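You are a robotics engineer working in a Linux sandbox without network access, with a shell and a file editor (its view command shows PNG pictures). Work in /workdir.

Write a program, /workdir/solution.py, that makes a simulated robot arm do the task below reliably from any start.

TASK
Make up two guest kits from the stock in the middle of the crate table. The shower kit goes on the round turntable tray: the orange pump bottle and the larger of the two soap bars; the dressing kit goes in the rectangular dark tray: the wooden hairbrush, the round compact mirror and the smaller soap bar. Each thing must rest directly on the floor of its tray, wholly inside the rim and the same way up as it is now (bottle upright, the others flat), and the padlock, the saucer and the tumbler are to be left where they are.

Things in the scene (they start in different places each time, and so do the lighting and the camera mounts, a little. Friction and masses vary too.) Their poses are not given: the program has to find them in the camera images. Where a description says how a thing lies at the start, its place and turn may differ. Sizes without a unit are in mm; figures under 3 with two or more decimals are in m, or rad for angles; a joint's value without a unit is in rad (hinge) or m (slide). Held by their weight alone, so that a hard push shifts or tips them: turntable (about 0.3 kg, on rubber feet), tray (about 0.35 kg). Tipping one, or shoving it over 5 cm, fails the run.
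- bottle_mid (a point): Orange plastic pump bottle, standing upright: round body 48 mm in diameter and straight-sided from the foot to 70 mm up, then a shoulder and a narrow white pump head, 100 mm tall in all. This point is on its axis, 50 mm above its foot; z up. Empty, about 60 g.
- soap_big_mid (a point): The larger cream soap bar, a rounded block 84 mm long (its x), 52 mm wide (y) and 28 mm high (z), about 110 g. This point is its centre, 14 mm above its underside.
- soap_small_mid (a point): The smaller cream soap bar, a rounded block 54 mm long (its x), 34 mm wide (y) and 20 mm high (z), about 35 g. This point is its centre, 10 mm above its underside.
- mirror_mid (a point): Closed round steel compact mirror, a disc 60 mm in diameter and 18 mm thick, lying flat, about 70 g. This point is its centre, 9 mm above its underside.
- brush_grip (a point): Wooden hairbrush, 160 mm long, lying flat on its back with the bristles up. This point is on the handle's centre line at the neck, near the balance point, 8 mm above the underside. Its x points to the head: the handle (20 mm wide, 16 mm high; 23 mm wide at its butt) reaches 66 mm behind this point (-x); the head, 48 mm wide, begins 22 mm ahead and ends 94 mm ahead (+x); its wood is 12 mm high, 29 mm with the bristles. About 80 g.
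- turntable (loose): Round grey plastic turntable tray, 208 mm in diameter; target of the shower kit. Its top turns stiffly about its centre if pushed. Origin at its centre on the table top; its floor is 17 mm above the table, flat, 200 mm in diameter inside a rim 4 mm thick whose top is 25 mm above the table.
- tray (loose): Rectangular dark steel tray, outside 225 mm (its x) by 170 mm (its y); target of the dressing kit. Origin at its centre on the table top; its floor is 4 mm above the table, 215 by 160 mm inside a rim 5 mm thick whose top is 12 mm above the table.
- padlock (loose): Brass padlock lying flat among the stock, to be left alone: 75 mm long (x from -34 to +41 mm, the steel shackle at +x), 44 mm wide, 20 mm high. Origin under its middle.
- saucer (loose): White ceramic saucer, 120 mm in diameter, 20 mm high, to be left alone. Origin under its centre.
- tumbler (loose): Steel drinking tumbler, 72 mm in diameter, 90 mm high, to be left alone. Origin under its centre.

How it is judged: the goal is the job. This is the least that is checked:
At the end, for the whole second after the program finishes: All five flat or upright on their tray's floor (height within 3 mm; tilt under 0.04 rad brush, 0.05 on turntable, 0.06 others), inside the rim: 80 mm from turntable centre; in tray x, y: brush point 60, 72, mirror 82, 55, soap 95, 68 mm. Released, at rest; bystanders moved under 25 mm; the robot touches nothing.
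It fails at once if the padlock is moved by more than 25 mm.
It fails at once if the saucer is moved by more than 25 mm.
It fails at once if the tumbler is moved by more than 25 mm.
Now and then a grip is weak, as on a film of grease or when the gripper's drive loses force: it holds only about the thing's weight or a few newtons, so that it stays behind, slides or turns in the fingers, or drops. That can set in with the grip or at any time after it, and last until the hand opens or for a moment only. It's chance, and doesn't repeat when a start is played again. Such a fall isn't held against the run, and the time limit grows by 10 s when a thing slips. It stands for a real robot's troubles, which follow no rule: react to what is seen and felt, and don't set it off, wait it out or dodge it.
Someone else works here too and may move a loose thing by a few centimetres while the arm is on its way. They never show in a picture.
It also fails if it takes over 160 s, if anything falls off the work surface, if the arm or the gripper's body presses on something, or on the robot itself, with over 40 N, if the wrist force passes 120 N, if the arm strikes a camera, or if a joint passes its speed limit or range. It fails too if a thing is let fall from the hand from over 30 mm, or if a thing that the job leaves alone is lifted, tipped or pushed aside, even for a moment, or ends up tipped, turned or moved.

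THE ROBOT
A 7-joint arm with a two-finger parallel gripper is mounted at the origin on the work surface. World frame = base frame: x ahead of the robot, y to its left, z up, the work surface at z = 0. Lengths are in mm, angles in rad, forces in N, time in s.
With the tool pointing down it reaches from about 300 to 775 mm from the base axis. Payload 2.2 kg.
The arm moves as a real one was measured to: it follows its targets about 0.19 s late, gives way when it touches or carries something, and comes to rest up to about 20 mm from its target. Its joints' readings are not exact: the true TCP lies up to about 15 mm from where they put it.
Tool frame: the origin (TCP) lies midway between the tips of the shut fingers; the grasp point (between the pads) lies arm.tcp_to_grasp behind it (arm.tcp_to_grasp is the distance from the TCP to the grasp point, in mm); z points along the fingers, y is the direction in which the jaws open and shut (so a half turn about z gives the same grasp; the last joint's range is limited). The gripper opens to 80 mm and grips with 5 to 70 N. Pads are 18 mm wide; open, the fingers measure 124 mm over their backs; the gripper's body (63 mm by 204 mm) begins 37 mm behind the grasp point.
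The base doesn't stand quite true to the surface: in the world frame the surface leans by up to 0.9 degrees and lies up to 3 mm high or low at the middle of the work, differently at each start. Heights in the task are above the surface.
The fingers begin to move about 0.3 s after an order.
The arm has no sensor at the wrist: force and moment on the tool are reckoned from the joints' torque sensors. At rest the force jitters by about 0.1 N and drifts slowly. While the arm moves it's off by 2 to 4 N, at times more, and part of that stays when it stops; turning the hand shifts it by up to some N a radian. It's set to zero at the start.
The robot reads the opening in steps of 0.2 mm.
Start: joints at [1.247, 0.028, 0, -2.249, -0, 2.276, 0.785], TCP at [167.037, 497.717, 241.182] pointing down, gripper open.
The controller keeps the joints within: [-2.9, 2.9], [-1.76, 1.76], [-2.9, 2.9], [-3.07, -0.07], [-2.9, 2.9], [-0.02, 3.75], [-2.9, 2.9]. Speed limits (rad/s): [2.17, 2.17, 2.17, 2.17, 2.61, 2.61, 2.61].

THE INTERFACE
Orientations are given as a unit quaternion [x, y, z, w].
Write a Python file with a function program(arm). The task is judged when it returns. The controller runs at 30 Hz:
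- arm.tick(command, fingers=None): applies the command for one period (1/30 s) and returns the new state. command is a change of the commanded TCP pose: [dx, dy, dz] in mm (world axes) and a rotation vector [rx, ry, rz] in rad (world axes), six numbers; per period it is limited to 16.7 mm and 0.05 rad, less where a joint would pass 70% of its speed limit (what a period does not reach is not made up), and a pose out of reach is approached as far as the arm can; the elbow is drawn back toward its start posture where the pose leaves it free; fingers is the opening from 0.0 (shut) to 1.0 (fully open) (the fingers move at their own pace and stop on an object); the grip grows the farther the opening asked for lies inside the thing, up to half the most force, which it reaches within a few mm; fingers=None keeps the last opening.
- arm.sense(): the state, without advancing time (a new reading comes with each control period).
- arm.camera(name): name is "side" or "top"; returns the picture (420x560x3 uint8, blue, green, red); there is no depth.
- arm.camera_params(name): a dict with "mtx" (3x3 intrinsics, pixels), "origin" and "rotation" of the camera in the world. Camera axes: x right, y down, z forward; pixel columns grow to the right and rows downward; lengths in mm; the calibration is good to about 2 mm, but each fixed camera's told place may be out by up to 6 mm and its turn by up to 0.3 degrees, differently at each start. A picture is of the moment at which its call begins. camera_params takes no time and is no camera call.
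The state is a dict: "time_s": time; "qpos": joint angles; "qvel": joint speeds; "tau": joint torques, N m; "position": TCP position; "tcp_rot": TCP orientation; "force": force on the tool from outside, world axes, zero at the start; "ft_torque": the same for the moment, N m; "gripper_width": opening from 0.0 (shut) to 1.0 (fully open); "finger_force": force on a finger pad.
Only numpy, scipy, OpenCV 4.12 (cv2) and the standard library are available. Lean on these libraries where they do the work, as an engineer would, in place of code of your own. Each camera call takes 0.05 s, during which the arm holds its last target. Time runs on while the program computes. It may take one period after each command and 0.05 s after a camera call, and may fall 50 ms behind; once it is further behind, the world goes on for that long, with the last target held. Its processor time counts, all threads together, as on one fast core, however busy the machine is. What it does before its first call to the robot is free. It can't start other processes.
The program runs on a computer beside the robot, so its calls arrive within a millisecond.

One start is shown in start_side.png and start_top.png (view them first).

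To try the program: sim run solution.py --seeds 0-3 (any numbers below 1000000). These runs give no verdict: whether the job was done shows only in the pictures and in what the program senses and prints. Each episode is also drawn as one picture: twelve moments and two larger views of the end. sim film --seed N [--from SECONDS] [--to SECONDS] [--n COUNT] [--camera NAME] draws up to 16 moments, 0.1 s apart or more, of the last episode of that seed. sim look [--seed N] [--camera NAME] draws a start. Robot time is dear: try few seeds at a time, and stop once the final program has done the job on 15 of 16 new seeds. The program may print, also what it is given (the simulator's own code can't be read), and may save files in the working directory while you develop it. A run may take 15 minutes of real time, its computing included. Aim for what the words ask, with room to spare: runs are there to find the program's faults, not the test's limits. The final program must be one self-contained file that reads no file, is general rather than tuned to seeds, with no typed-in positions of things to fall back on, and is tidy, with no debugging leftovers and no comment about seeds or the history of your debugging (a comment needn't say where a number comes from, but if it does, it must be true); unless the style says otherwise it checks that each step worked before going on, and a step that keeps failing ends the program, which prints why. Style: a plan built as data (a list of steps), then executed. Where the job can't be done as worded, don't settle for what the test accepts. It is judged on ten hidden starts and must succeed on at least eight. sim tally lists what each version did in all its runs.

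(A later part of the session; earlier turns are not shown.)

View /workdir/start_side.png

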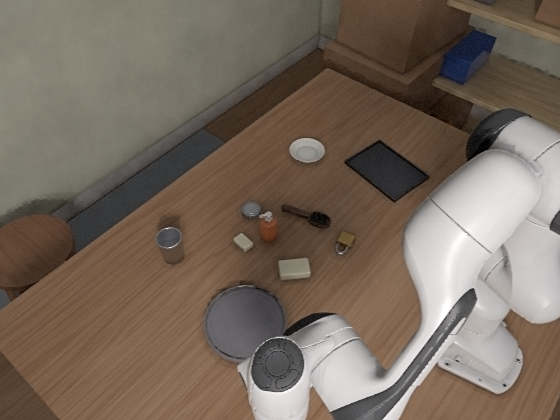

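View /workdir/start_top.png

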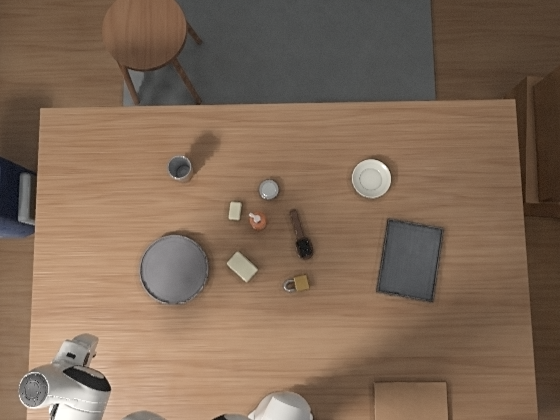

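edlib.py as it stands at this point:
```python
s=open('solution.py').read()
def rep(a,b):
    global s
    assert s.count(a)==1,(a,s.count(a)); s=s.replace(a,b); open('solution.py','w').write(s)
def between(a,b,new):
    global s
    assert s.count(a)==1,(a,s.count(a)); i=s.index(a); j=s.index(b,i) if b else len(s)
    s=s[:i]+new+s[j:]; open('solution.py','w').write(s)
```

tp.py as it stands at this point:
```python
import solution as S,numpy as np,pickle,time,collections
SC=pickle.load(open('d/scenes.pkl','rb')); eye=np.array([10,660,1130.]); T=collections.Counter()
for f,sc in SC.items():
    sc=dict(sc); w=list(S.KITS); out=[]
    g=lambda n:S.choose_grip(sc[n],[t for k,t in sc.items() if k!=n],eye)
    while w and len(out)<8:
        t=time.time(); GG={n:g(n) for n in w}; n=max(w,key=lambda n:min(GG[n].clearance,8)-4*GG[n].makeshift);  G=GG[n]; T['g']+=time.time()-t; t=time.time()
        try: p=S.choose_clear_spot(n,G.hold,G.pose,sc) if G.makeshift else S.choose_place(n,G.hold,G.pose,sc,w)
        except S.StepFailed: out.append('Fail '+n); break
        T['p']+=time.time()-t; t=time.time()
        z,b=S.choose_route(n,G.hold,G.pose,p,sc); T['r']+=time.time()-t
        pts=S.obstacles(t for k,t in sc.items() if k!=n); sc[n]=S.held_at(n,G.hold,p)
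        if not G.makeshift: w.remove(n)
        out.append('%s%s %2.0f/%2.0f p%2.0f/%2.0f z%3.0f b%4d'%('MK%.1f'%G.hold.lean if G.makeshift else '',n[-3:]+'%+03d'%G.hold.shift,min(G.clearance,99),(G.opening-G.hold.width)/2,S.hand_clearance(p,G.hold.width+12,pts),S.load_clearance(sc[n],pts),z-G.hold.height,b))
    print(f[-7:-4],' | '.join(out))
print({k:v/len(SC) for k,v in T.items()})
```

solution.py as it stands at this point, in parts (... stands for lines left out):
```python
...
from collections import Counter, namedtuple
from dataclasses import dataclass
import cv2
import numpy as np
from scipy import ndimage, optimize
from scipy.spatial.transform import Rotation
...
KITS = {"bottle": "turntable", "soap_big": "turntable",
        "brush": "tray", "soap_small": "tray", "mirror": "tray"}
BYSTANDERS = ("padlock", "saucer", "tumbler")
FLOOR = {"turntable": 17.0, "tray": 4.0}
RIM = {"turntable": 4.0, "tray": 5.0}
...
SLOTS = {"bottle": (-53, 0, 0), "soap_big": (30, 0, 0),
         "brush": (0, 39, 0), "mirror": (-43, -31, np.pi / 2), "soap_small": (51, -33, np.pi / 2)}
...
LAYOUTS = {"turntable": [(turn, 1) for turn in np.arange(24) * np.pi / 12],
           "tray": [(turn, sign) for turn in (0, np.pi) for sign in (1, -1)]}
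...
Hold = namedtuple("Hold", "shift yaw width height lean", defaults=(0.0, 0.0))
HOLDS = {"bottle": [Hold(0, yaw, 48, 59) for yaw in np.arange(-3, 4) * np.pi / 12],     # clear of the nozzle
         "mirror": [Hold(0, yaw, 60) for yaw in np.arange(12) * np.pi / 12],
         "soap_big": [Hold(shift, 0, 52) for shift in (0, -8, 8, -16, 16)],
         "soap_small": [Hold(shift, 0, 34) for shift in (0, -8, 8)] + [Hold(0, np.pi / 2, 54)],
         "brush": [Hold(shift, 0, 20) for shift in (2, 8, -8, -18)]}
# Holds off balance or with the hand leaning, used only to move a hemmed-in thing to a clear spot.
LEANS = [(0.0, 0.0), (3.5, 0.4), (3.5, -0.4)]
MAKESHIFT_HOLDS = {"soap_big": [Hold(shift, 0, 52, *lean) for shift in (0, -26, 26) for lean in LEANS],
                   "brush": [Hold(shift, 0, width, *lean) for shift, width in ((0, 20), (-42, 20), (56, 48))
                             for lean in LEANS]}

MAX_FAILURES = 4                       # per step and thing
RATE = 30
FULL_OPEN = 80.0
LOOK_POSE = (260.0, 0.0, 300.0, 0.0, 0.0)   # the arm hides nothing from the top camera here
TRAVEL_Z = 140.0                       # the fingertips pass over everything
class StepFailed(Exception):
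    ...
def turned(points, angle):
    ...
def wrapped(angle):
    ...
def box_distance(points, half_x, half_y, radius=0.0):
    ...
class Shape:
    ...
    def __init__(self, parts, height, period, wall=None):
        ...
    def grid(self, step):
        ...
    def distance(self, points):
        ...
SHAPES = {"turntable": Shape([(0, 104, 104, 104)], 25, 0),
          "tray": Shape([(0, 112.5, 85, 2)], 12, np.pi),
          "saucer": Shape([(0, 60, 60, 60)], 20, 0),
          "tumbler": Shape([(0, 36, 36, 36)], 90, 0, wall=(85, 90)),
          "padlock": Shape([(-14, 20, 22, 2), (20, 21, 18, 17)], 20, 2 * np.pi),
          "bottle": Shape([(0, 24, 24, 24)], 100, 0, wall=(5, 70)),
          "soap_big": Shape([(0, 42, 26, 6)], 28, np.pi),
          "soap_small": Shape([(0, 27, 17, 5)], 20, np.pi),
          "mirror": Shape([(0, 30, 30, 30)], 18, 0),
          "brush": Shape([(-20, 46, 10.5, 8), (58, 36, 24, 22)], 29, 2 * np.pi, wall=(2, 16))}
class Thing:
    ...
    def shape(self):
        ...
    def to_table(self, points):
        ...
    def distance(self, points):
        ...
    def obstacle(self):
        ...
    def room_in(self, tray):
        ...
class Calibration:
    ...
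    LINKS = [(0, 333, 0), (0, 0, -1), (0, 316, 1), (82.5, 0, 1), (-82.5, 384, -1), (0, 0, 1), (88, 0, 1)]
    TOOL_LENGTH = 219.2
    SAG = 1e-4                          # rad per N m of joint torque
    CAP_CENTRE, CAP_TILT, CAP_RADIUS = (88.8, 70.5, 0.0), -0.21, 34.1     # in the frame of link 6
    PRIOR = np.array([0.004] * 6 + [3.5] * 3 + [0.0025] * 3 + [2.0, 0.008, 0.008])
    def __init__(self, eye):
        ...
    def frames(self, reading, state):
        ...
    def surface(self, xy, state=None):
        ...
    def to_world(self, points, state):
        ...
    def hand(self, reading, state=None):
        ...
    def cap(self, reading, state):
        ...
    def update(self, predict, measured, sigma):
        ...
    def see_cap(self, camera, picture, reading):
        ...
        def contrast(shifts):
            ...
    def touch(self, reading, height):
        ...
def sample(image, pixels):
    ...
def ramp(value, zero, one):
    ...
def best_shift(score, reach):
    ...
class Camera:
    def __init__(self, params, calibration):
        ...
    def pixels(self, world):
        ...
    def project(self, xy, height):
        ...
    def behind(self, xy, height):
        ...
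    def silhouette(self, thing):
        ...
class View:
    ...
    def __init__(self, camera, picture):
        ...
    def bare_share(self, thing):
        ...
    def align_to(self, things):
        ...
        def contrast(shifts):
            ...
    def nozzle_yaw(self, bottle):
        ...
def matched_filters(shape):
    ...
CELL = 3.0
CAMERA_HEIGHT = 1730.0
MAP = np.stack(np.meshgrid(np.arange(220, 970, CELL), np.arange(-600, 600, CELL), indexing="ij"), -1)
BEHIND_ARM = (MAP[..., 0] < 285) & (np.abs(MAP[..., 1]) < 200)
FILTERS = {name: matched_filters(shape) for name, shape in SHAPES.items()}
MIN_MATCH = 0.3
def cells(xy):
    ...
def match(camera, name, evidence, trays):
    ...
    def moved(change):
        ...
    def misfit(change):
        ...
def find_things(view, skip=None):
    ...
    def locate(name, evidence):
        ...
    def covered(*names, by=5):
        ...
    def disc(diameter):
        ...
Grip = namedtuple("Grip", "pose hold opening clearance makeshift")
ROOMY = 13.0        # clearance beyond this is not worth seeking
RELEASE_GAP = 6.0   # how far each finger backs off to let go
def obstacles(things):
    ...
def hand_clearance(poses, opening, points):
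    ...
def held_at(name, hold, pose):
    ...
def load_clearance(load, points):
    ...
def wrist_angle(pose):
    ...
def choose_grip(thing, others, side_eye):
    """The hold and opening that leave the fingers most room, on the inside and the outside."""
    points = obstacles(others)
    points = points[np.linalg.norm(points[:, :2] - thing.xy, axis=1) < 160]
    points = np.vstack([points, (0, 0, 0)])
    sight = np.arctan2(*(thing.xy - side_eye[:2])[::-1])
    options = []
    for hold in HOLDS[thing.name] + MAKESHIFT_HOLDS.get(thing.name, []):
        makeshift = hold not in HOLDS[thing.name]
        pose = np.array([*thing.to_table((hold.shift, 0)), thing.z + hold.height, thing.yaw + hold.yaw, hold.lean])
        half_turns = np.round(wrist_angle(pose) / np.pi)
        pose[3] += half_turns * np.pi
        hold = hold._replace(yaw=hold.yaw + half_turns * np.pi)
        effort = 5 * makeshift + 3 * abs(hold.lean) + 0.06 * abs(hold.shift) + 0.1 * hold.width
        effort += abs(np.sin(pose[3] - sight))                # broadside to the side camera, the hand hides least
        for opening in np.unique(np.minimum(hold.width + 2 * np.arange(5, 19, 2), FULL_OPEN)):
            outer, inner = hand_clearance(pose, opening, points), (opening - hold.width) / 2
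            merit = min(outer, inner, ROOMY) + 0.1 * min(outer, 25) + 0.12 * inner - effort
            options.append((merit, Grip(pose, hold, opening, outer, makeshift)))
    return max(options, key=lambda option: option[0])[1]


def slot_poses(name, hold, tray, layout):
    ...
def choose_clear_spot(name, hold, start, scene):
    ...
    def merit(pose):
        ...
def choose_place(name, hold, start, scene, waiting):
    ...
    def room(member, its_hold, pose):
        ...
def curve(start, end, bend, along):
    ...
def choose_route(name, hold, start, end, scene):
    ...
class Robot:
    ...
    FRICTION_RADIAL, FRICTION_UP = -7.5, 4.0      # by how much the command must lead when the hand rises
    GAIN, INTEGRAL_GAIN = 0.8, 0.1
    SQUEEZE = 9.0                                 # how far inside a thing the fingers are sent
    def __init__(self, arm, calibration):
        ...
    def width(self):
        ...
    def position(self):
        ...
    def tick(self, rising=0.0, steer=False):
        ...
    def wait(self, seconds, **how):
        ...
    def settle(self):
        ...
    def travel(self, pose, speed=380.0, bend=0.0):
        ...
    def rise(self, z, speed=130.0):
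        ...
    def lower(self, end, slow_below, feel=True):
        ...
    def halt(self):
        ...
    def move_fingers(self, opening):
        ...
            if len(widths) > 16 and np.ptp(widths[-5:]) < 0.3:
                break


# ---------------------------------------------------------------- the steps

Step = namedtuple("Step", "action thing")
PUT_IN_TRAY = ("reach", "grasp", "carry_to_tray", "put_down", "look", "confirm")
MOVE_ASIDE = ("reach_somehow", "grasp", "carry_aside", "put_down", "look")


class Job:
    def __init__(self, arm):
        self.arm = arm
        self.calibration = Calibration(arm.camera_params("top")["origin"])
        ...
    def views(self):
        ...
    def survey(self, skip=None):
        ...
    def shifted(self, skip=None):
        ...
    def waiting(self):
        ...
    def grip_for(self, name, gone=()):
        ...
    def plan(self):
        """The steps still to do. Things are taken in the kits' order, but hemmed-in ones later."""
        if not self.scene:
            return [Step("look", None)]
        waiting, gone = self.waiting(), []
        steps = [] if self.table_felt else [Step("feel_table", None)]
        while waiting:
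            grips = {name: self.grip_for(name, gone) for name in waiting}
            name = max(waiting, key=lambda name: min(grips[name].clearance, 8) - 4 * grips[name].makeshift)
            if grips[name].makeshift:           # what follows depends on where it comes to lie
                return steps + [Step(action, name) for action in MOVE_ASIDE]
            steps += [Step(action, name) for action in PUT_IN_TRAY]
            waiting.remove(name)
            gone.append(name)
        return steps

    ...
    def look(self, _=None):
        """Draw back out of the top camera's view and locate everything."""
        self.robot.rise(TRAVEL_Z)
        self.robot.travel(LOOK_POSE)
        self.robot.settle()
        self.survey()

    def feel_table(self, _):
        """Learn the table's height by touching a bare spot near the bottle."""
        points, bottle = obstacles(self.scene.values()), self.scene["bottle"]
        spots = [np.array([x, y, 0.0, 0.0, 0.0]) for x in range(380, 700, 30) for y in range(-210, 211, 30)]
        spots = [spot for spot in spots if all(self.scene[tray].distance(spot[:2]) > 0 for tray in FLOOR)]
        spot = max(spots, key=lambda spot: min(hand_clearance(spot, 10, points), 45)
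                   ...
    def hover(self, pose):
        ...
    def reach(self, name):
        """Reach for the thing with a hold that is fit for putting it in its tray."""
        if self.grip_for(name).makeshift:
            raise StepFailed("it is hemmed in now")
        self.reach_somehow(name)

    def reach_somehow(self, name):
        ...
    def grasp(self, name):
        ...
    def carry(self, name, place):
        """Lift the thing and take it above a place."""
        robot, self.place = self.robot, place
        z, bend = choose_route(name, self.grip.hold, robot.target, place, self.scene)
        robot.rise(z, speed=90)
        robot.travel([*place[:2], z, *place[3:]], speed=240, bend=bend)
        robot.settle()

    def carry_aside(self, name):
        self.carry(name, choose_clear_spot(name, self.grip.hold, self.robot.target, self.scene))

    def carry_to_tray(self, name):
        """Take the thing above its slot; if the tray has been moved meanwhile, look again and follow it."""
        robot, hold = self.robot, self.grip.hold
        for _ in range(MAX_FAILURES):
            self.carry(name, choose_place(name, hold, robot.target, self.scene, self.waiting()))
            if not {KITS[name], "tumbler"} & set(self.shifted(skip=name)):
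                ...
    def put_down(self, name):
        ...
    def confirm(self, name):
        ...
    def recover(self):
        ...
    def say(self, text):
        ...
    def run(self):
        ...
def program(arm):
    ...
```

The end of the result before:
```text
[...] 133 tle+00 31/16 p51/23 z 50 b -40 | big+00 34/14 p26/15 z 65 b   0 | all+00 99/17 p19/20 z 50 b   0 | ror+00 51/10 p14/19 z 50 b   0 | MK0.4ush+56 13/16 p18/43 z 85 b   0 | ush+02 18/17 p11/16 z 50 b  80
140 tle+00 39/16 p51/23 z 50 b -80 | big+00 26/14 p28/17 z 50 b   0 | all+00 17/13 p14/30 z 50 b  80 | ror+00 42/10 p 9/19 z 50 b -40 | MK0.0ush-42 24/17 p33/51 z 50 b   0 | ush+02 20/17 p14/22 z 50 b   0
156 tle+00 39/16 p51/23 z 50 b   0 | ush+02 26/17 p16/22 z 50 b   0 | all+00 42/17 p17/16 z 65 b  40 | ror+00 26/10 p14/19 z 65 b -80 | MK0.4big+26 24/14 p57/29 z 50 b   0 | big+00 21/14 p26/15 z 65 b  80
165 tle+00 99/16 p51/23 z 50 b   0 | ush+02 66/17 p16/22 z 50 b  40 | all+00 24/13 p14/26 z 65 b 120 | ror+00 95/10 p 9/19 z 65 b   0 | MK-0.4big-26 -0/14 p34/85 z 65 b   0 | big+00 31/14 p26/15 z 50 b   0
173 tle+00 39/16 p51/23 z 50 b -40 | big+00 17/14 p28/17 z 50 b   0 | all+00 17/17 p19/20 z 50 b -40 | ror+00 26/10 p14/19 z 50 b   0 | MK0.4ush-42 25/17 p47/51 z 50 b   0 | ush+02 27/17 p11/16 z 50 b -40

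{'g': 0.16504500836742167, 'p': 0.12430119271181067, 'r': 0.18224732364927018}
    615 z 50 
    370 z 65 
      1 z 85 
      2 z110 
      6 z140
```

```bash
cd /workdir; cat > ed.py <<'E'
from edlib import *
rep('for shift in (0, -26, 26) for lean in LEANS],','for shift in (0, -26, 26) for lean in LEANS]\n                   + [Hold(28 * sign, 0, 52, 5.0, 0.62 * sign) for sign in (1, -1)],')
between("        pose = np.array([*thing.to_table((hold.shift, 0))","        effort = 5",'''        pose = np.array([*thing.to_table((hold.shift, 0)), thing.z + hold.height, thing.yaw + hold.yaw, 0.0])
        half_turns = round(wrist_angle(pose) / np.pi)         # that bring the wrist nearest to mid-range
        hold = hold._replace(yaw=hold.yaw + half_turns * np.pi, lean=hold.lean * (-1) ** half_turns)
        pose[3:] = thing.yaw + hold.yaw, hold.lean
''')
E
python3 ed.py; python3 tp.py | grep -E 'MK.*big|Fail|Err'
cat > mk.sh <<'E'
cp solution.py dbg.py; cat >> dbg.py <<'F'

import pickle
def program(arm):
    cv2.setNumThreads(1)
    L=[];I=[];EV=[]
    class A:
        def sense(s): return arm.sense()
        def camera_params(s,n): return arm.camera_params(n)
        def camera(s,n):
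            r=arm.sense(); p=arm.camera(n); I.append((n,r,p,job.calibration.state.copy(),dict(job.scene))); return p
        def tick(s,c,f=None):
            r=arm.tick(c,f); L.append(dict(r,target=job.robot.target.copy(),pos=job.calibration.hand(r)[0],f=f)); return r
    job=Job(A())
    def wrap(n):
        f=getattr(job,n)
        def g(x=None):
            t=arm.sense()['time_s']
            try: f(x)
            finally: EV.append((n,x,t,arm.sense()['time_s'],dict(job.scene),job.grip,job.place,job.robot.position,job.robot.target.copy(),job.robot.width,arm.sense(),job.calibration.state.copy()))
        setattr(job,n,g)
    for n in ('look','feel_table','reach_somehow','grasp','carry_to_tray','carry_aside','put_down'): wrap(n)
    try: job.run()
    finally:
        EV=[e[:4]+({k:(t.xy,t.yaw,t.z) for k,t in e[4].items()},e[5] and (e[5].pose,tuple(e[5].hold),e[5].opening,e[5].clearance))+e[6:] for e in EV]
        I=[e[:4]+({k:(t.xy,t.yaw,t.z) for k,t in e[4].items()},) for e in I]
        name='/workdir/r/%d.pkl'%(arm.camera_params('top')['origin'][0]*1000)
        pickle.dump(dict(L=L,I=I,EV=EV,P={n:arm.camera_params(n) for n in('top','side')},shift=job.cameras['side'].shift),open(name,'wb')); print(name)
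F
E
mkdir -p r; sh mk.sh; sim run dbg.py --seeds 0-1
```

```text
t35 tle+00 43/16 p51/23 z 50 b 120 | ush+02 93/17 p16/22 z 50 b   0 | all+00 20/17 p17/16 z 65 b   0 | ror+00 24/10 p14/19 z 65 b   0 | MK0.6big+28 19/14 p38/102 z 50 b   0 | big+00 26/14 p26/15 z140 b  40
109 tle+00 41/16 p51/23 z 50 b   0 | ush+02 40/17 p16/22 z 50 b  40 | all+00 37/17 p17/16 z 65 b -40 | ror+00 85/10 p14/19 z 65 b 120 | MK-0.6big-28  5/14 p34/23 z 65 b   0 | big+00 26/14 p28/17 z 50 b  40
156 tle+00 39/16 p51/23 z 50 b   0 | ush+02 26/17 p16/22 z 50 b   0 | all+00 42/17 p17/16 z 65 b  40 | ror+00 26/10 p14/19 z 65 b -80 | MK0.4big+26 24/14 p57/29 z 50 b   0 | big+00 21/14 p26/15 z 65 b  80
165 tle+00 99/16 p51/23 z 50 b   0 | ush+02 66/17 p16/22 z 50 b  40 | all+00 24/13 p14/26 z 65 b 120 | ror+00 95/10 p 9/19 z 65 b   0 | MK-0.6big-28 11/14 p37/85 z 50 b  40 | big+00 31/14 p26/15 z 50 b   0
seed 0: ran (81.12 s, 2.95 s of it while the program computed)
  peaks (forces smoothed over 0.04 s; joint_speed as a share of its limit): {'wrist_N': 12.19, 'joint_speed': 0.68}
  printed:
     23.2 s  bottle is in the turntable, 18 mm inside the rim
     35.8 s  soap_big is in the turntable, 26 mm inside the rim
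     48.5 s  brush is in the tray, 22 mm inside the rim
     63.8 s  soap_small is in the tray, 21 mm inside the rim
     79.7 s  mirror is in the tray, 20 mm inside the rim
     79.7 s  both kits are made up
    /workdir/r/360970.pkl
seed 1: ran (94.09 s, 4.26 s of it while the program computed)
  peaks (forces smoothed over 0.04 s; joint_speed as a share of its limit): {'wrist_N': 13.11, 'joint_speed': 0.67}
  printed:
     22.3 s  bottle is in the turntable, 8 mm inside the rim
     40.0 s  soap_big is in the turntable, 28 mm inside the rim
     55.2 s  brush is in the tray, 16 mm inside the rim
     72.5 s  soap_small is in the tray, 15 mm inside the rim
     88.7 s  mirror is in the tray, 17 mm inside the rim
     88.8 s  reach brush: there is no room for the fingers beside it
     90.7 s  reach brush: there is no room for the fingers beside it
     92.6 s  both kits are made up
    /workdir/r/364693.pkl
seed 0 drawn, picture: /workdir/pics/film_9_0.png
seed 1 drawn, picture: /workdir/pics/film_9_1.png
2 run
```

View /workdir/pics/film_9_1.png

```bash
cd /workdir; cat > an.py <<'E'
import pickle,sys,numpy as np,cv2,solution as S,tv
np.set_printoptions(precision=1,suppress=True,linewidth=200)
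def load(k): return pickle.load(open('r/%s.pkl'%k,'rb'))
def scene(d): return {k:S.Thing(k,*v) for k,v in d.items()}
def report(k,pics=True):
    D=load(k); print('==',k,'side shift',D['shift']); exp=None
    for n,x,t0,t1,sc,g,place,pos,tg,w,rd,st in D['EV']:
        m=''
        if n=='reach_somehow' and g: m='err %s clr %.0f open %.0f'%(pos-g[0][:3],g[3],g[2])
        if n=='grasp': m='err %s w %.1f F %.1f'%(pos-g[0][:3],w,rd['finger_force'])
        if n=='put_down': m='err %s'%(pos-place[:3]); exp=(x,S.held_at(x,S.Hold(*g[1]),np.r_[pos,place[3:]]),place[3])
        if n=='look' and exp and exp[0] in sc:
            m='landed (hand x,y) %s world %s yaw %.1f'%(S.turned(sc[exp[0]][0]-exp[1].xy,-exp[2]),sc[exp[0]][0]-exp[1].xy,57*S.wrapped(2*(sc[exp[0]][1]-exp[1].yaw))/2); exp=None
        print('%5.1f %4.1f %-14s %-10s %s'%(t0,t1-t0,n,x,m))
    print(st/S.Calibration.PRIOR)
    if pics:
        T=[]
        for n,x,t0,t1,sc,*_,st in D['EV']:
            if n!='look': continue
            im=[i for i in D['I'] if i[0]=='top' and i[1]['time_s']<=t1][-1]
            c=S.Calibration(D['P']['top']['origin']); c.state=st
            T.append(tv.draw(im[2],S.Camera(D['P']['top'],c),scene(sc),2)[230:700,170:970])
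        T+=[T[0]*0]*(-len(T)%3); cv2.imwrite('m.png',np.vstack([np.hstack(T[i:i+3]) for i in range(0,len(T),3)]))
if __name__=='__main__':
    for k in sys.argv[1:]: report(k)
E
python3 an.py 360970 364693
```

View /workdir/m.png

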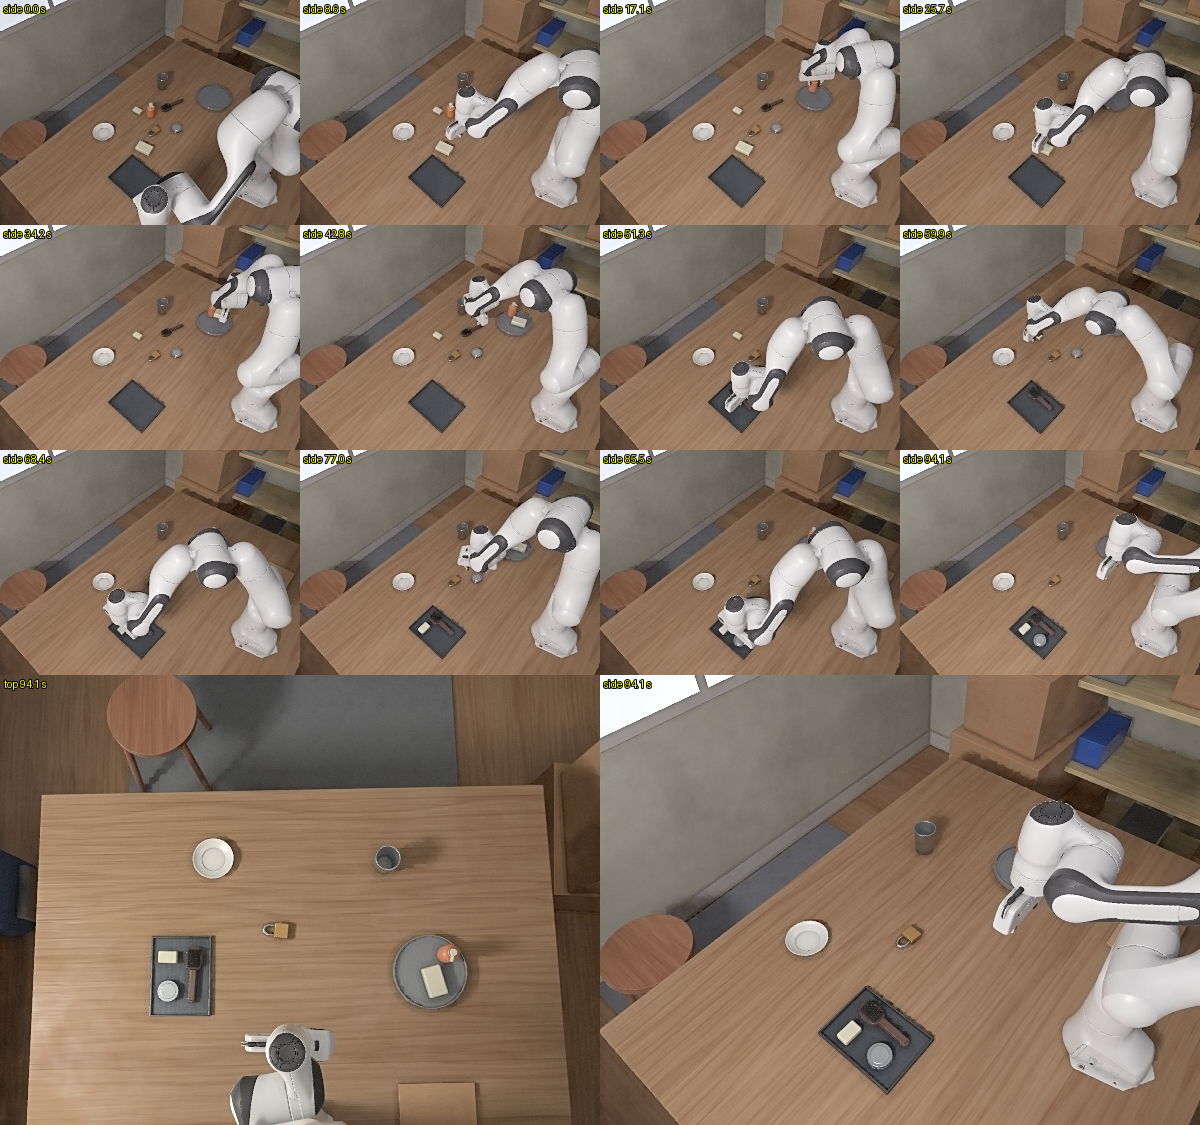

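```text
== 360970 side shift [2.7 1.4]
  0.0  2.9 look           None       
  3.0  6.0 feel_table     None       
  9.0  3.9 reach_somehow  bottle     err [0.4 1.3 0.5] clr 57 open 80
 12.9  0.8 grasp          bottle     err [-4.2 -0.2 -4.7] w 46.9 F 35.0
 13.8  4.0 carry_to_tray  bottle     
 17.8  1.4 put_down       bottle     err [ 3.3  1.9 -3.1]
 19.1  4.1 look           bottle     landed (hand x,y) [4.2 5.5] world [-6.9  0.9] yaw -14.9
 23.2  3.8 reach_somehow  soap_big   err [ 0.4 -0.5  0.2] clr 61 open 80
 27.0  0.8 grasp          soap_big   err [0.8 0.1 0.3] w 51.6 F 35.0
 27.8  2.5 carry_to_tray  soap_big   
 30.3  1.5 put_down       soap_big   err [-1.4  4.8  0.5]
 31.8  4.0 look           soap_big   landed (hand x,y) [-4.  -4.2] world [ 4.2 -4. ] yaw 6.3
 35.8  3.5 reach_somehow  brush      err [-0.2 -0.6  0. ] clr 26 open 54
 39.3  0.8 grasp          brush      err [ 0.2  0.9 -0.2] w 19.6 F 35.0
 40.1  2.8 carry_to_tray  brush      
 42.9  2.1 put_down       brush      err [-0.  -2.  -0.4]
 44.9  3.6 look           brush      landed (hand x,y) [-1.7  7. ] world [-2.4  6.8] yaw 0.0
 48.5  4.2 reach_somehow  soap_small err [ 0.2 -0.6 -0.1] clr 13 open 64
 52.8  0.8 grasp          soap_small err [-1.4  4.3 -0.1] w 33.6 F 35.1
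 53.6  3.5 carry_to_tray  soap_small 
 57.1  1.9 put_down       soap_small err [-0.5 -1.8 -1.3]
 59.0  4.8 look           soap_small landed (hand x,y) [ 2.6 -2.9] world [2.6 2.8] yaw -0.0
 63.8  4.8 reach_somehow  mirror     err [ 0.1 -0.3 -0. ] clr 26 open 80
 68.6  0.7 grasp          mirror     err [ 2.   2.1 -0.3] w 59.0 F 35.8
 69.3  4.3 carry_to_tray  mirror     
 73.6  2.1 put_down       mirror     err [-0.6 -1.3 -0.9]
 75.7  4.0 look           mirror     landed (hand x,y) [-1.2  3.2] world [3.1 1.5] yaw 38.8
[-0.1  1.9  0.2 -1.2 -0.1 -0.4  1.2  0.6  0.7  0.3 -0.2 -0.2  1.2 -0.5  0.7]
== 364693 side shift [ 2.2 -4.3]
  0.0  2.9 look           None       
  3.0  5.1 feel_table     None       
  8.1  3.6 reach_somehow  bottle     err [-1.  -1.8  0.9] clr 30 open 80
 11.7  0.8 grasp          bottle     err [-3.2  2.5 -7. ] w 45.2 F 34.1
 12.5  4.5 carry_to_tray  bottle     
 17.0  1.6 put_down       bottle     err [ 1.5 -0.4 -3. ]
 18.6  3.7 look           bottle     landed (hand x,y) [13.8 -2. ] world [  8.3 -11.2] yaw -19.9
 22.3  4.4 reach_somehow  soap_big   err [ 0.3 -1.4 -0.3] clr 14 open 78
 26.7  0.8 grasp          soap_big   err [-0.3  3.1 -0.1] w 51.6 F 35.4
 27.4  6.6 carry_to_tray  soap_big   
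 34.0  2.2 put_down       soap_big   err [2.8 1.7 2.3]
 36.2  3.8 look           soap_big   landed (hand x,y) [-0.3 -0. ] world [-0.3 -0.1] yaw 0.2
 40.0  3.8 reach_somehow  brush      err [-0.8 -1.3 -0. ] clr 30 open 54
 43.8  0.8 grasp          brush      err [-3.3  0.7 -0. ] w 19.6 F 34.7
 44.6  5.2 carry_to_tray  brush      
 49.8  1.7 put_down       brush      err [ 1.2 -0.4 -0.3]
 51.5  3.7 look           brush      landed (hand x,y) [29.8  7.8] world [30.1  6.6] yaw 5.8
 55.2  4.9 reach_somehow  soap_small err [-0.3 -2.  -0.6] clr 115 open 68
 60.1  0.8 grasp          soap_small err [ 1.   2.9 -0.7] w 33.6 F 35.0
 61.0  5.2 carry_to_tray  soap_small 
 66.2  2.2 put_down       soap_small err [2.  1.7 0.2]
 68.3  4.2 look           soap_small landed (hand x,y) [-1.   6.9] world [-6.9 -0.6] yaw -1.7
 72.5  5.6 reach_somehow  mirror     err [ 0.2 -1.   0.4] clr 26 open 80
 78.1  0.7 grasp          mirror     err [-5.7 -4.3  0.3] w 59.0 F 34.9
 78.8  4.1 carry_to_tray  mirror     
 82.9  1.8 put_down       mirror     err [1.7 1.7 0.5]
 84.6  4.1 look           mirror     landed (hand x,y) [-0.6  6.1] world [-6.1 -0.4] yaw 31.9
 88.7  0.0 reach_somehow  brush      err [-121.3 -268.   292.6] clr 1 open 30
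 89.2  1.4 look           None       
 90.6  0.0 reach_somehow  brush      err [-127.9 -265.1  286.2] clr 1 open 30
 91.1  1.6 look           None       
[ 0.2  1.3  1.  -1.6 -0.3 -0.4  0.1  1.  -0.1  1.7  1.2 -0.1  0.4 -1.8 -0.1]
```

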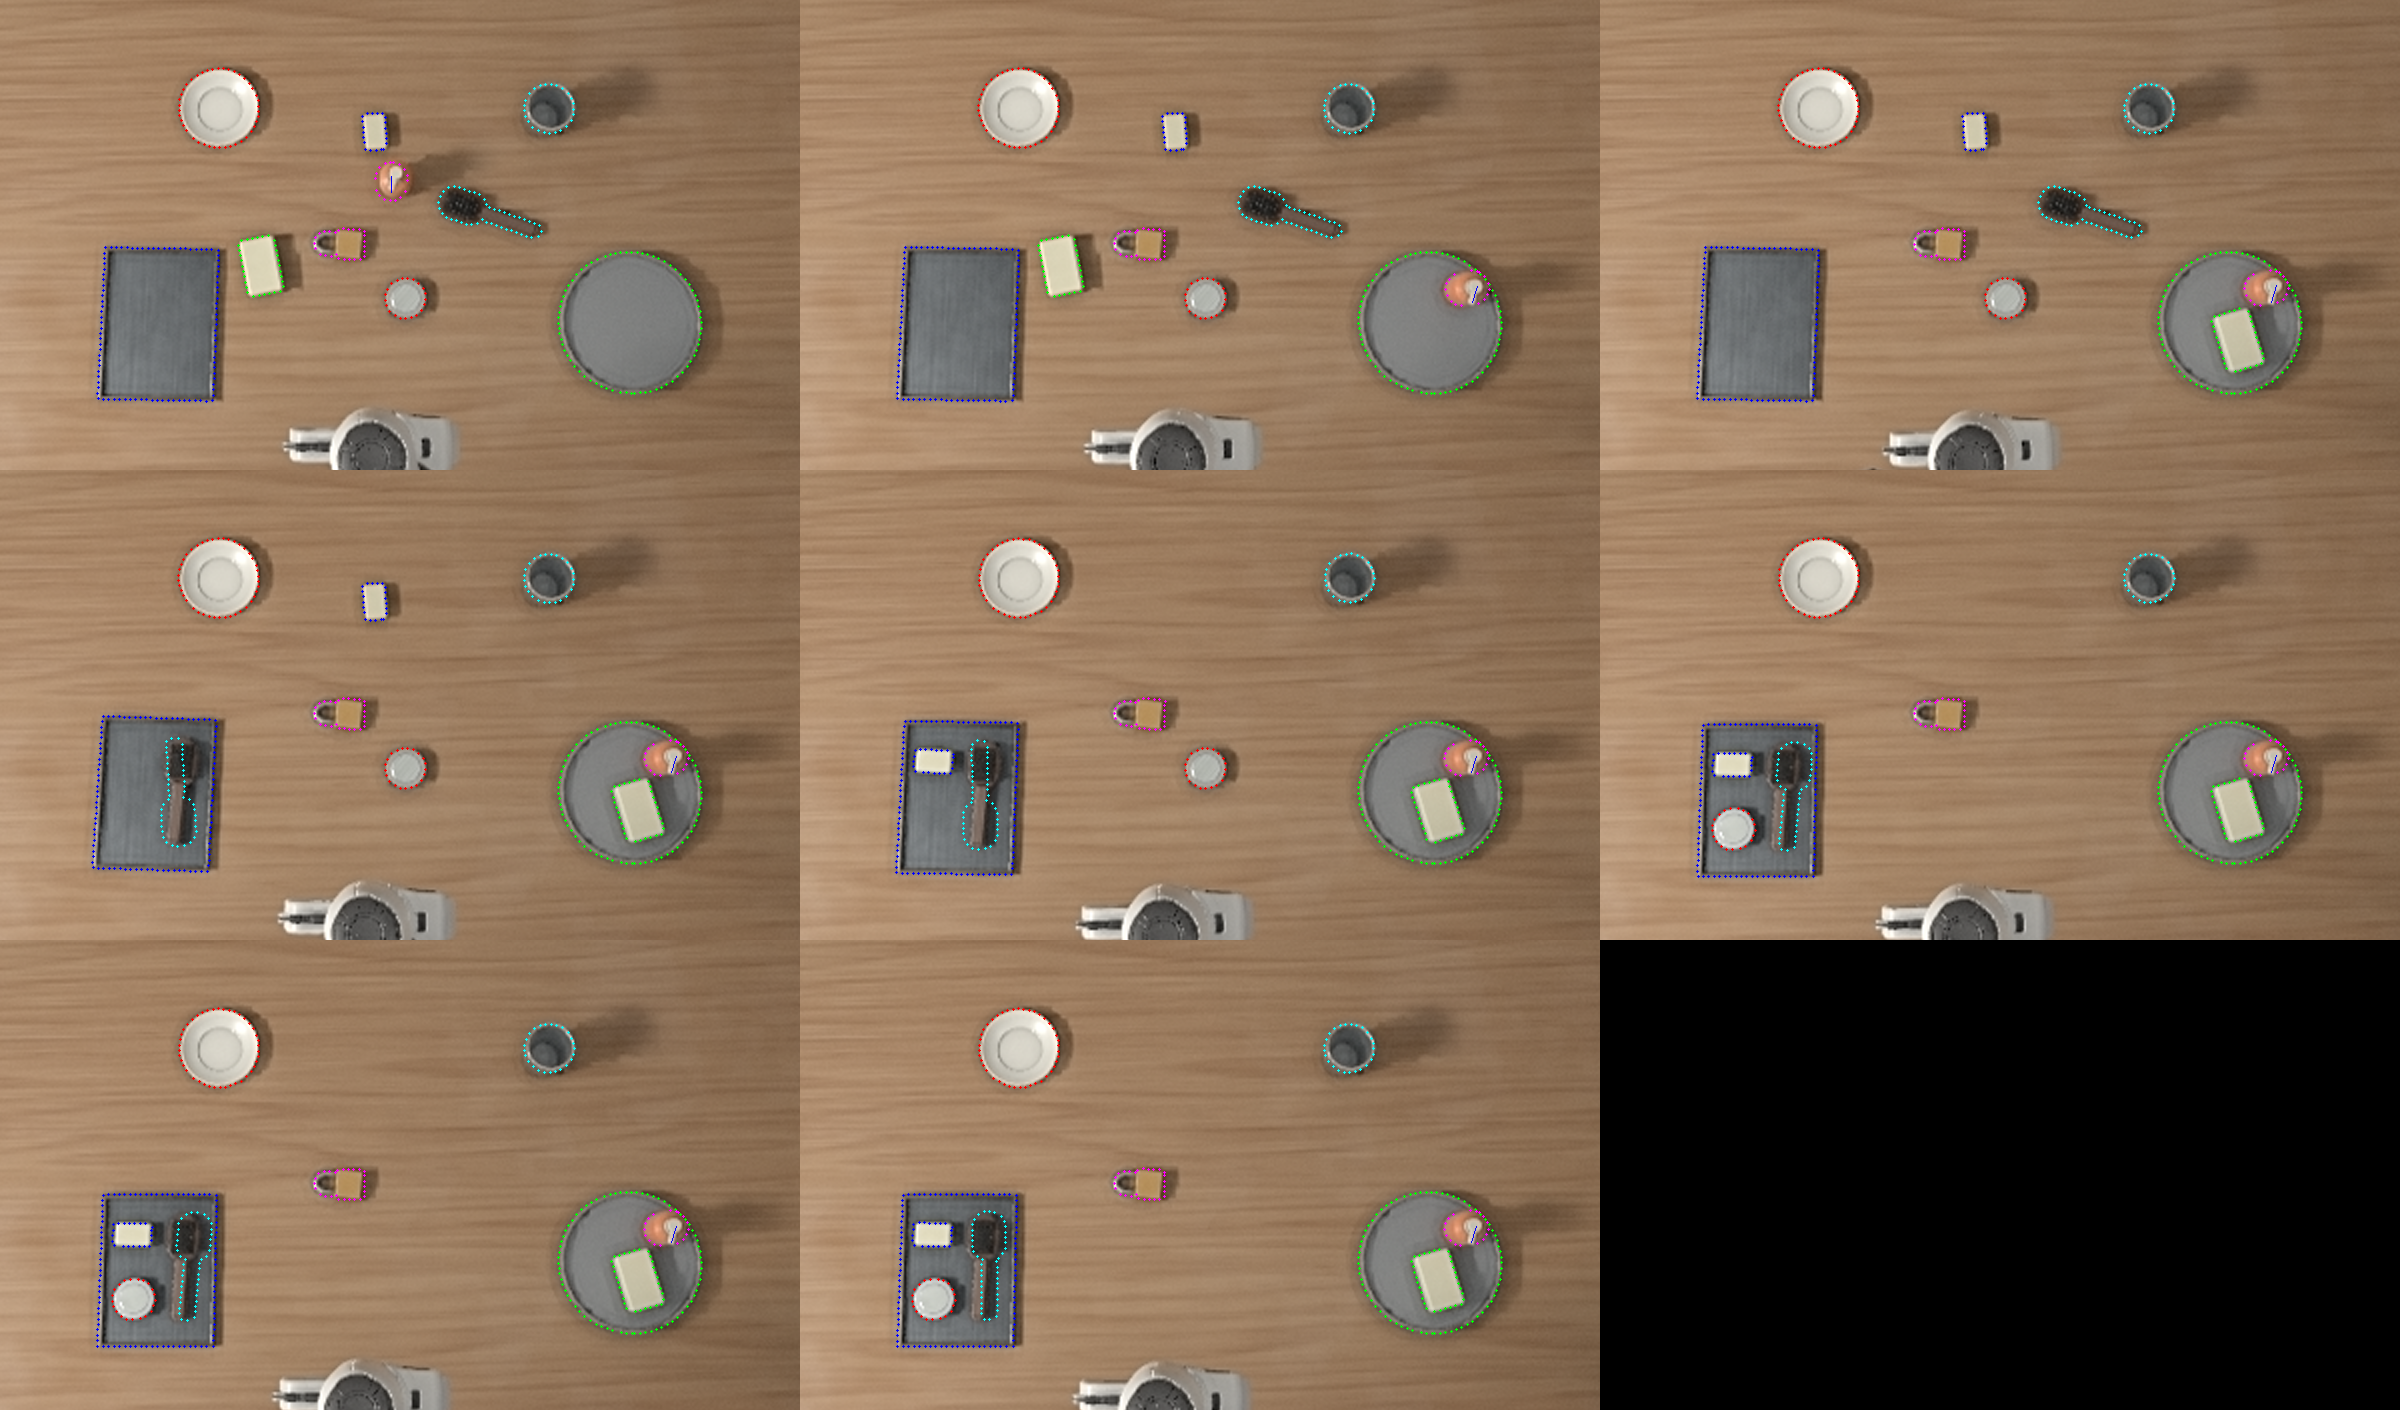

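```bash
cd /workdir; cat > tr.py <<'E'
import sys,numpy as np,an
D=an.load(sys.argv[1]); st=int(sys.argv[2])
for a,b in zip(sys.argv[3::2],sys.argv[4::2]):
    for s in [s for s in D['L'] if float(a)<=s['time_s']<=float(b)][::st]:
        u=s['target'][:2]/np.linalg.norm(s['target'][:2]); e=s['pos']-s['target'][:3]
        print('%.2f tz %6.1f z %6.1f rad %5.1f tan %5.1f F %s w %.1f ff %.1f'%(s['time_s'],s['target'][2],s['pos'][2],e[:2]@u,e[1]*u[0]-e[0]*u[1],s['force'],s['gripper_width']*80,s['finger_force']))
    print()
E
python3 tr.py 364693 3 10.6 13.4 17 19.2 77.3 79.6 83.2 85.5
cat > v6.py <<'E'
import an,cv2,numpy as np,solution as S,sys
rows=[]
for k in sys.argv[1:]:
    D=an.load(k); im=[i for i in D['I'] if i[0]=='top'][-1]; c=S.Calibration(D['P']['top']['origin']); cam=S.Camera(D['P']['top'],c); v=S.View(cam,im[2]); r=[]
    for n in('tray','turntable'):
        u=tuple(cam.project(D['EV'][-1][4][n][0],0)); f=lambda x:cv2.resize(cv2.getRectSubPix(x,(90,90),u),None,fx=2.7,fy=2.7,interpolation=cv2.INTER_CUBIC)
        g=lambda x:cv2.cvtColor(np.uint8(np.clip(f(x),0,255)),cv2.COLOR_GRAY2BGR)
        r+=[f(im[2]),g((v.light-3.2)*110),g(v.red*700+50),g(v.yellow*700+50)]
    rows.append(np.hstack(r))
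cv2.imwrite('m.png',np.vstack(rows))
E
python3 v6.py 360970 364693
```

View /workdir/m.png

```text
10.62 tz  139.6 z  127.6 rad -10.4 tan  12.5 F [-9.3  3.4  0.8] w 80.0 ff 0.0
10.72 tz  136.0 z  127.9 rad  -9.5 tan  11.9 F [-10.    4.5   0.3] w 80.0 ff 0.0
10.82 tz  128.8 z  128.7 rad  -3.1 tan   6.2 F [-8.9  7.1  0.7] w 80.0 ff 0.0
10.93 tz  118.0 z  125.5 rad   2.1 tan  -0.8 F [-9.2  4.6 -0.2] w 80.0 ff 0.0
11.03 tz  105.5 z  117.1 rad   1.2 tan  -2.8 F [-7.6  5.   1.1] w 80.0 ff 0.0
11.12 tz   95.4 z  106.1 rad  -2.0 tan   0.6 F [-8.3  3.3 -0.1] w 80.0 ff 0.0
11.22 tz   87.3 z   95.0 rad  -1.2 tan   5.2 F [-10.3   2.6   1. ] w 80.0 ff 0.0
11.32 tz   80.9 z   84.1 rad   0.5 tan   6.5 F [-8.8  6.   1.4] w 80.0 ff 0.0
11.43 tz   75.8 z   74.3 rad   0.2 tan   3.1 F [-8.5  4.6  0.9] w 80.0 ff 0.0
11.53 tz   71.7 z   67.1 rad  -1.0 tan  -1.3 F [-8.   4.6  0.7] w 80.0 ff 0.0
11.62 tz   68.5 z   62.2 rad  -1.2 tan  -2.9 F [-9.   4.2  0.1] w 80.0 ff 0.0
11.72 tz   59.9 z   58.9 rad  -0.8 tan  -0.8 F [-9.1  3.5  0.1] w 80.0 ff 0.0
11.82 tz   59.9 z   56.2 rad  -0.9 tan   2.5 F [-9.7  3.2  0.6] w 80.0 ff 0.0
11.93 tz   59.9 z   53.4 rad  -2.6 tan   3.4 F [-8.2  3.2  0.4] w 80.0 ff 0.0
12.03 tz   59.9 z   52.1 rad  -3.5 tan   3.0 F [-7.9  3.2  0.7] w 78.8 ff 0.0
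12.12 tz   59.9 z   52.1 rad  -3.4 tan   2.7 F [-7.8  3.3  1.3] w 70.8 ff 0.0
12.22 tz   59.9 z   52.1 rad  -3.4 tan   2.6 F [-8.2  3.7  1.6] w 61.1 ff 0.0
12.32 tz   59.9 z   52.0 rad  -3.3 tan   2.5 F [-8.4  3.9  2.6] w 51.2 ff 0.0
12.43 tz   59.9 z   52.0 rad  -3.2 tan   2.4 F [-9.   4.   3.3] w 45.2 ff 34.1
12.53 tz   59.9 z   52.0 rad  -3.2 tan   2.4 F [-9.6  4.   5.1] w 45.2 ff 34.1
12.62 tz   59.9 z   52.0 rad  -3.1 tan   2.4 F [-9.3  5.   3.3] w 45.2 ff 34.2
12.72 tz   62.9 z   52.0 rad  -2.9 tan   1.7 F [-9.9  5.4  3.5] w 45.2 ff 34.2
12.82 tz   70.4 z   51.9 rad  -2.9 tan   0.8 F [-9.8  5.4  0.6] w 45.2 ff 34.1
12.93 tz   79.4 z   52.6 rad  -2.6 tan  -0.4 F [-9.5  5.4 -1.3] w 45.2 ff 34.1
13.03 tz   88.4 z   56.6 rad  -0.8 tan  -1.2 F [-10.2   4.   -1.4] w 45.2 ff 34.1
13.12 tz   97.4 z   64.0 rad   2.1 tan  -0.8 F [-9.5  3.8 -2.7] w 45.2 ff 34.1
13.22 tz  106.4 z   73.1 rad   2.8 tan   0.5 F [-9.2  5.1 -2.6] w 45.2 ff 34.1
13.32 tz  109.0 z   83.1 rad   1.8 tan   1.2 F [-7.9  5.4 -2.7] w 45.2 ff 34.1

17.06 tz  108.6 z  100.1 rad -21.1 tan   6.2 F [-10.9   4.7   0.3] w 45.2 ff 34.1
17.16 tz  105.0 z  100.3 rad -20.2 tan   6.4 F [-12.2   7.5   0.2] w 45.2 ff 34.1
17.26 tz   99.0 z  101.4 rad -10.6 tan   4.2 F [-10.3   5.5   0.2] w 45.2 ff 34.1
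17.36 tz   94.1 z   98.7 rad   0.1 tan   0.2 F [-7.4  4.9 -0.6] w 45.2 ff 34.1
17.46 tz   90.2 z   90.9 rad   2.2 tan  -2.5 F [-8.1  4.4  1.8] w 45.2 ff 34.1
17.56 tz   87.1 z   82.4 rad  -1.2 tan  -1.5 F [-10.2   4.5   0.3] w 45.2 ff 34.1
17.66 tz   84.6 z   77.4 rad  -2.8 tan   2.0 F [-10.5   4.3  -0.7] w 45.2 ff 34.1
17.76 tz   82.5 z   75.2 rad  -1.2 tan   4.4 F [-10.    6.3  -0.1] w 45.2 ff 34.1
17.86 tz   80.5 z   73.8 rad   0.4 tan   3.5 F [-8.6  6.9  1.3] w 45.2 ff 34.1
17.96 tz   78.5 z   73.1 rad   0.8 tan   0.7 F [-9.4  7.2  3. ] w 45.2 ff 34.1
18.06 tz   76.5 z   73.1 rad   0.9 tan  -0.5 F [-9.6  7.3  4.4] w 45.2 ff 34.2
18.16 tz   73.1 z   73.2 rad   1.1 tan  -0.4 F [-10.6   6.1   5.1] w 45.2 ff 34.3
18.26 tz   73.1 z   73.1 rad   1.2 tan  -0.2 F [-10.    5.2   8. ] w 45.2 ff 34.3
18.36 tz   73.1 z   73.1 rad   1.1 tan  -0.2 F [-10.1   4.8   7.1] w 45.2 ff 34.2
18.46 tz   73.1 z   73.1 rad   1.0 tan  -0.2 F [-9.7  4.6  6.5] w 46.3 ff 0.3
18.56 tz   73.1 z   73.1 rad   1.3 tan   0.8 F [-10.1   3.5   5.3] w 54.2 ff 0.0
18.66 tz   73.1 z   73.0 rad   1.4 tan   0.7 F [-9.3  4.1  5.9] w 56.8 ff 0.0
18.76 tz   73.6 z   73.0 rad   0.8 tan   0.8 F [-8.1  2.6  5.5] w 57.2 ff 0.0
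18.86 tz   78.1 z   73.5 rad  -2.2 tan   0.6 F [-7.7  2.5  4.3] w 57.2 ff 0.0
18.96 tz   87.1 z   74.0 rad  -4.9 tan   0.3 F [-7.5  1.7  0.9] w 57.2 ff 0.0
19.06 tz   99.8 z   74.5 rad  -5.7 tan   0.2 F [-7.9  1.9 -1.1] w 57.2 ff 0.0
19.16 tz  112.8 z   78.5 rad  -4.0 tan   0.2 F [-10.2   4.2  -1.8] w 57.2 ff 0.0

77.31 tz   34.6 z   53.6 rad  -4.6 tan  -6.6 F [3.2 4.5 0.5] w 80.0 ff 0.0
77.41 tz   26.5 z   42.2 rad  -3.5 tan  -4.8 F [1.4 3.9 0.6] w 80.0 ff 0.0
77.51 tz   20.0 z   31.9 rad  -1.5 tan   2.5 F [1.9 4.3 0.8] w 80.0 ff 0.0
77.61 tz   14.9 z   22.9 rad  -0.3 tan   7.3 F [2.1 4.2 1.3] w 80.0 ff 0.0
77.71 tz   10.8 z   15.3 rad  -0.3 tan   5.7 F [ 2.1  5.2 -0.3] w 80.0 ff 0.0
77.81 tz    7.6 z    9.6 rad  -0.7 tan   0.0 F [ 3.8  6.8 -1.1] w 80.0 ff 0.0
77.91 tz    5.0 z    5.5 rad  -0.7 tan  -4.4 F [ 3.2  6.3 -0.7] w 80.0 ff 0.0
78.01 tz    2.9 z    2.6 rad  -0.2 tan  -4.0 F [2.6 4.4 0.3] w 80.0 ff 0.0
78.11 tz    0.9 z    0.7 rad   0.3 tan  -1.0 F [-5.5  1.5 18.5] w 80.0 ff 9.5
78.21 tz    3.4 z    0.6 rad   0.4 tan  -1.1 F [-0.9  2.3  7.4] w 80.0 ff 3.6
78.31 tz    3.4 z    0.6 rad   0.4 tan  -1.1 F [0.8 2.3 6. ] w 80.0 ff 3.0
78.41 tz    3.4 z    0.6 rad   0.4 tan  -1.1 F [0.4 2.4 6.2] w 80.0 ff 3.2
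78.51 tz    3.4 z    0.4 rad  -2.0 tan  -2.8 F [-2.8  2.3 10.2] w 74.0 ff 5.3
78.61 tz    3.4 z    0.4 rad  -5.4 tan  -5.1 F [1.7 4.8 1.9] w 64.5 ff 0.8
78.71 tz    3.4 z    0.3 rad  -5.4 tan  -4.8 F [0.4 3.7 6.7] w 59.0 ff 35.1
78.81 tz    3.4 z    0.3 rad  -5.4 tan  -4.7 F [-0.9  4.   7.2] w 59.0 ff 34.9
78.91 tz    3.4 z    0.3 rad  -5.4 tan  -4.7 F [0.4 3.1 4.2] w 59.0 ff 34.9
79.01 tz    6.4 z    0.6 rad  -4.7 tan  -3.6 F [ 4.8  5.2 -2.2] w 59.0 ff 35.0
79.11 tz   13.9 z    0.9 rad  -3.6 tan   0.3 F [ 4.2  4.3 -1.3] w 59.0 ff 35.0
79.21 tz   22.9 z    1.6 rad  -3.0 tan   3.2 F [ 2.9  3.9 -2.8] w 59.0 ff 35.0
79.31 tz   31.9 z    5.5 rad   0.0 tan   3.8 F [ 3.1  5.6 -2.6] w 59.0 ff 35.0
79.41 tz   40.9 z   12.2 rad   3.5 tan   2.1 F [ 2.3  6.2 -1.9] w 59.0 ff 35.0
79.51 tz   49.9 z   20.4 rad   4.3 tan  -0.4 F [ 1.7  5.1 -2.2] w 59.0 ff 35.0

83.21 tz   43.9 z   53.6 rad   4.8 tan   0.3 F [ 2.3  2.5 -1.1] w 59.0 ff 35.0
83.31 tz   35.5 z   45.8 rad   2.6 tan  -3.6 F [ 3.4  2.2 -0.7] w 59.0 ff 35.0
83.41 tz   28.8 z   36.3 rad  -0.8 tan   1.1 F [ 1.8  2.5 -1.5] w 59.0 ff 35.0
83.51 tz   23.5 z   27.6 rad  -0.9 tan   7.1 F [ 1.2  1.8 -1.4] w 59.0 ff 35.0
83.61 tz   19.3 z   20.0 rad  -0.6 tan   8.6 F [1.3 2.9 0.3] w 59.0 ff 35.0
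83.71 tz   16.0 z   13.9 rad  -1.0 tan   6.6 F [ 1.1  2.9 -0.3] w 59.0 ff 35.0
83.81 tz   13.3 z    9.7 rad  -0.7 tan   3.3 F [ 1.4  2.9 -0.6] w 59.0 ff 35.0
83.91 tz   11.2 z    6.8 rad   0.4 tan   1.2 F [ 1.1  1.7 -0.6] w 59.0 ff 35.0
84.01 tz    9.2 z    4.5 rad   1.0 tan   0.8 F [1.2 1.9 0.4] w 59.0 ff 35.0
84.11 tz    7.2 z    4.3 rad   1.4 tan   0.8 F [0.7 0.9 4.7] w 59.0 ff 35.5
84.21 tz    4.3 z    4.3 rad   1.4 tan   0.9 F [0.5 1.1 4.8] w 59.0 ff 35.5
84.31 tz    4.3 z    4.3 rad   1.5 tan   0.9 F [0.5 1.2 6. ] w 59.0 ff 36.0
84.41 tz    4.3 z    4.3 rad   1.5 tan   0.8 F [0.5 0.9 6.3] w 59.0 ff 36.2
84.51 tz    4.3 z    4.3 rad   1.9 tan   0.6 F [3.  1.4 2.4] w 62.4 ff 1.0
84.61 tz    4.3 z    4.5 rad   2.4 tan  -0.0 F [2.  0.9 2.4] w 69.5 ff 1.0
84.71 tz    4.3 z    4.5 rad   2.5 tan  -0.1 F [2.4 1.2 2.6] w 70.8 ff 1.0
84.81 tz    5.8 z    4.5 rad   2.2 tan  -0.0 F [3.  2.7 4.6] w 71.0 ff 2.1
84.91 tz   11.8 z    4.5 rad   1.0 tan   0.0 F [2.8 3.1 4. ] w 71.0 ff 1.6
85.01 tz   22.3 z    4.5 rad  -0.9 tan  -0.0 F [2.8 3.3 0.1] w 71.0 ff 0.1
85.11 tz   35.3 z    5.5 rad  -2.8 tan  -0.0 F [ 2.1  1.9 -0.9] w 71.0 ff 0.0
85.21 tz   48.3 z   11.3 rad  -1.3 tan  -0.0 F [ 1.8  3.4 -2.6] w 71.0 ff 0.0
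85.31 tz   61.3 z   21.8 rad   0.9 tan  -0.2 F [ 0.9  1.9 -2.3] w 71.0 ff 0.0
85.41 tz   74.3 z   35.5 rad   2.5 tan  -0.6 F [ 2.3  1.4 -3.1] w 71.0 ff 0.0
```

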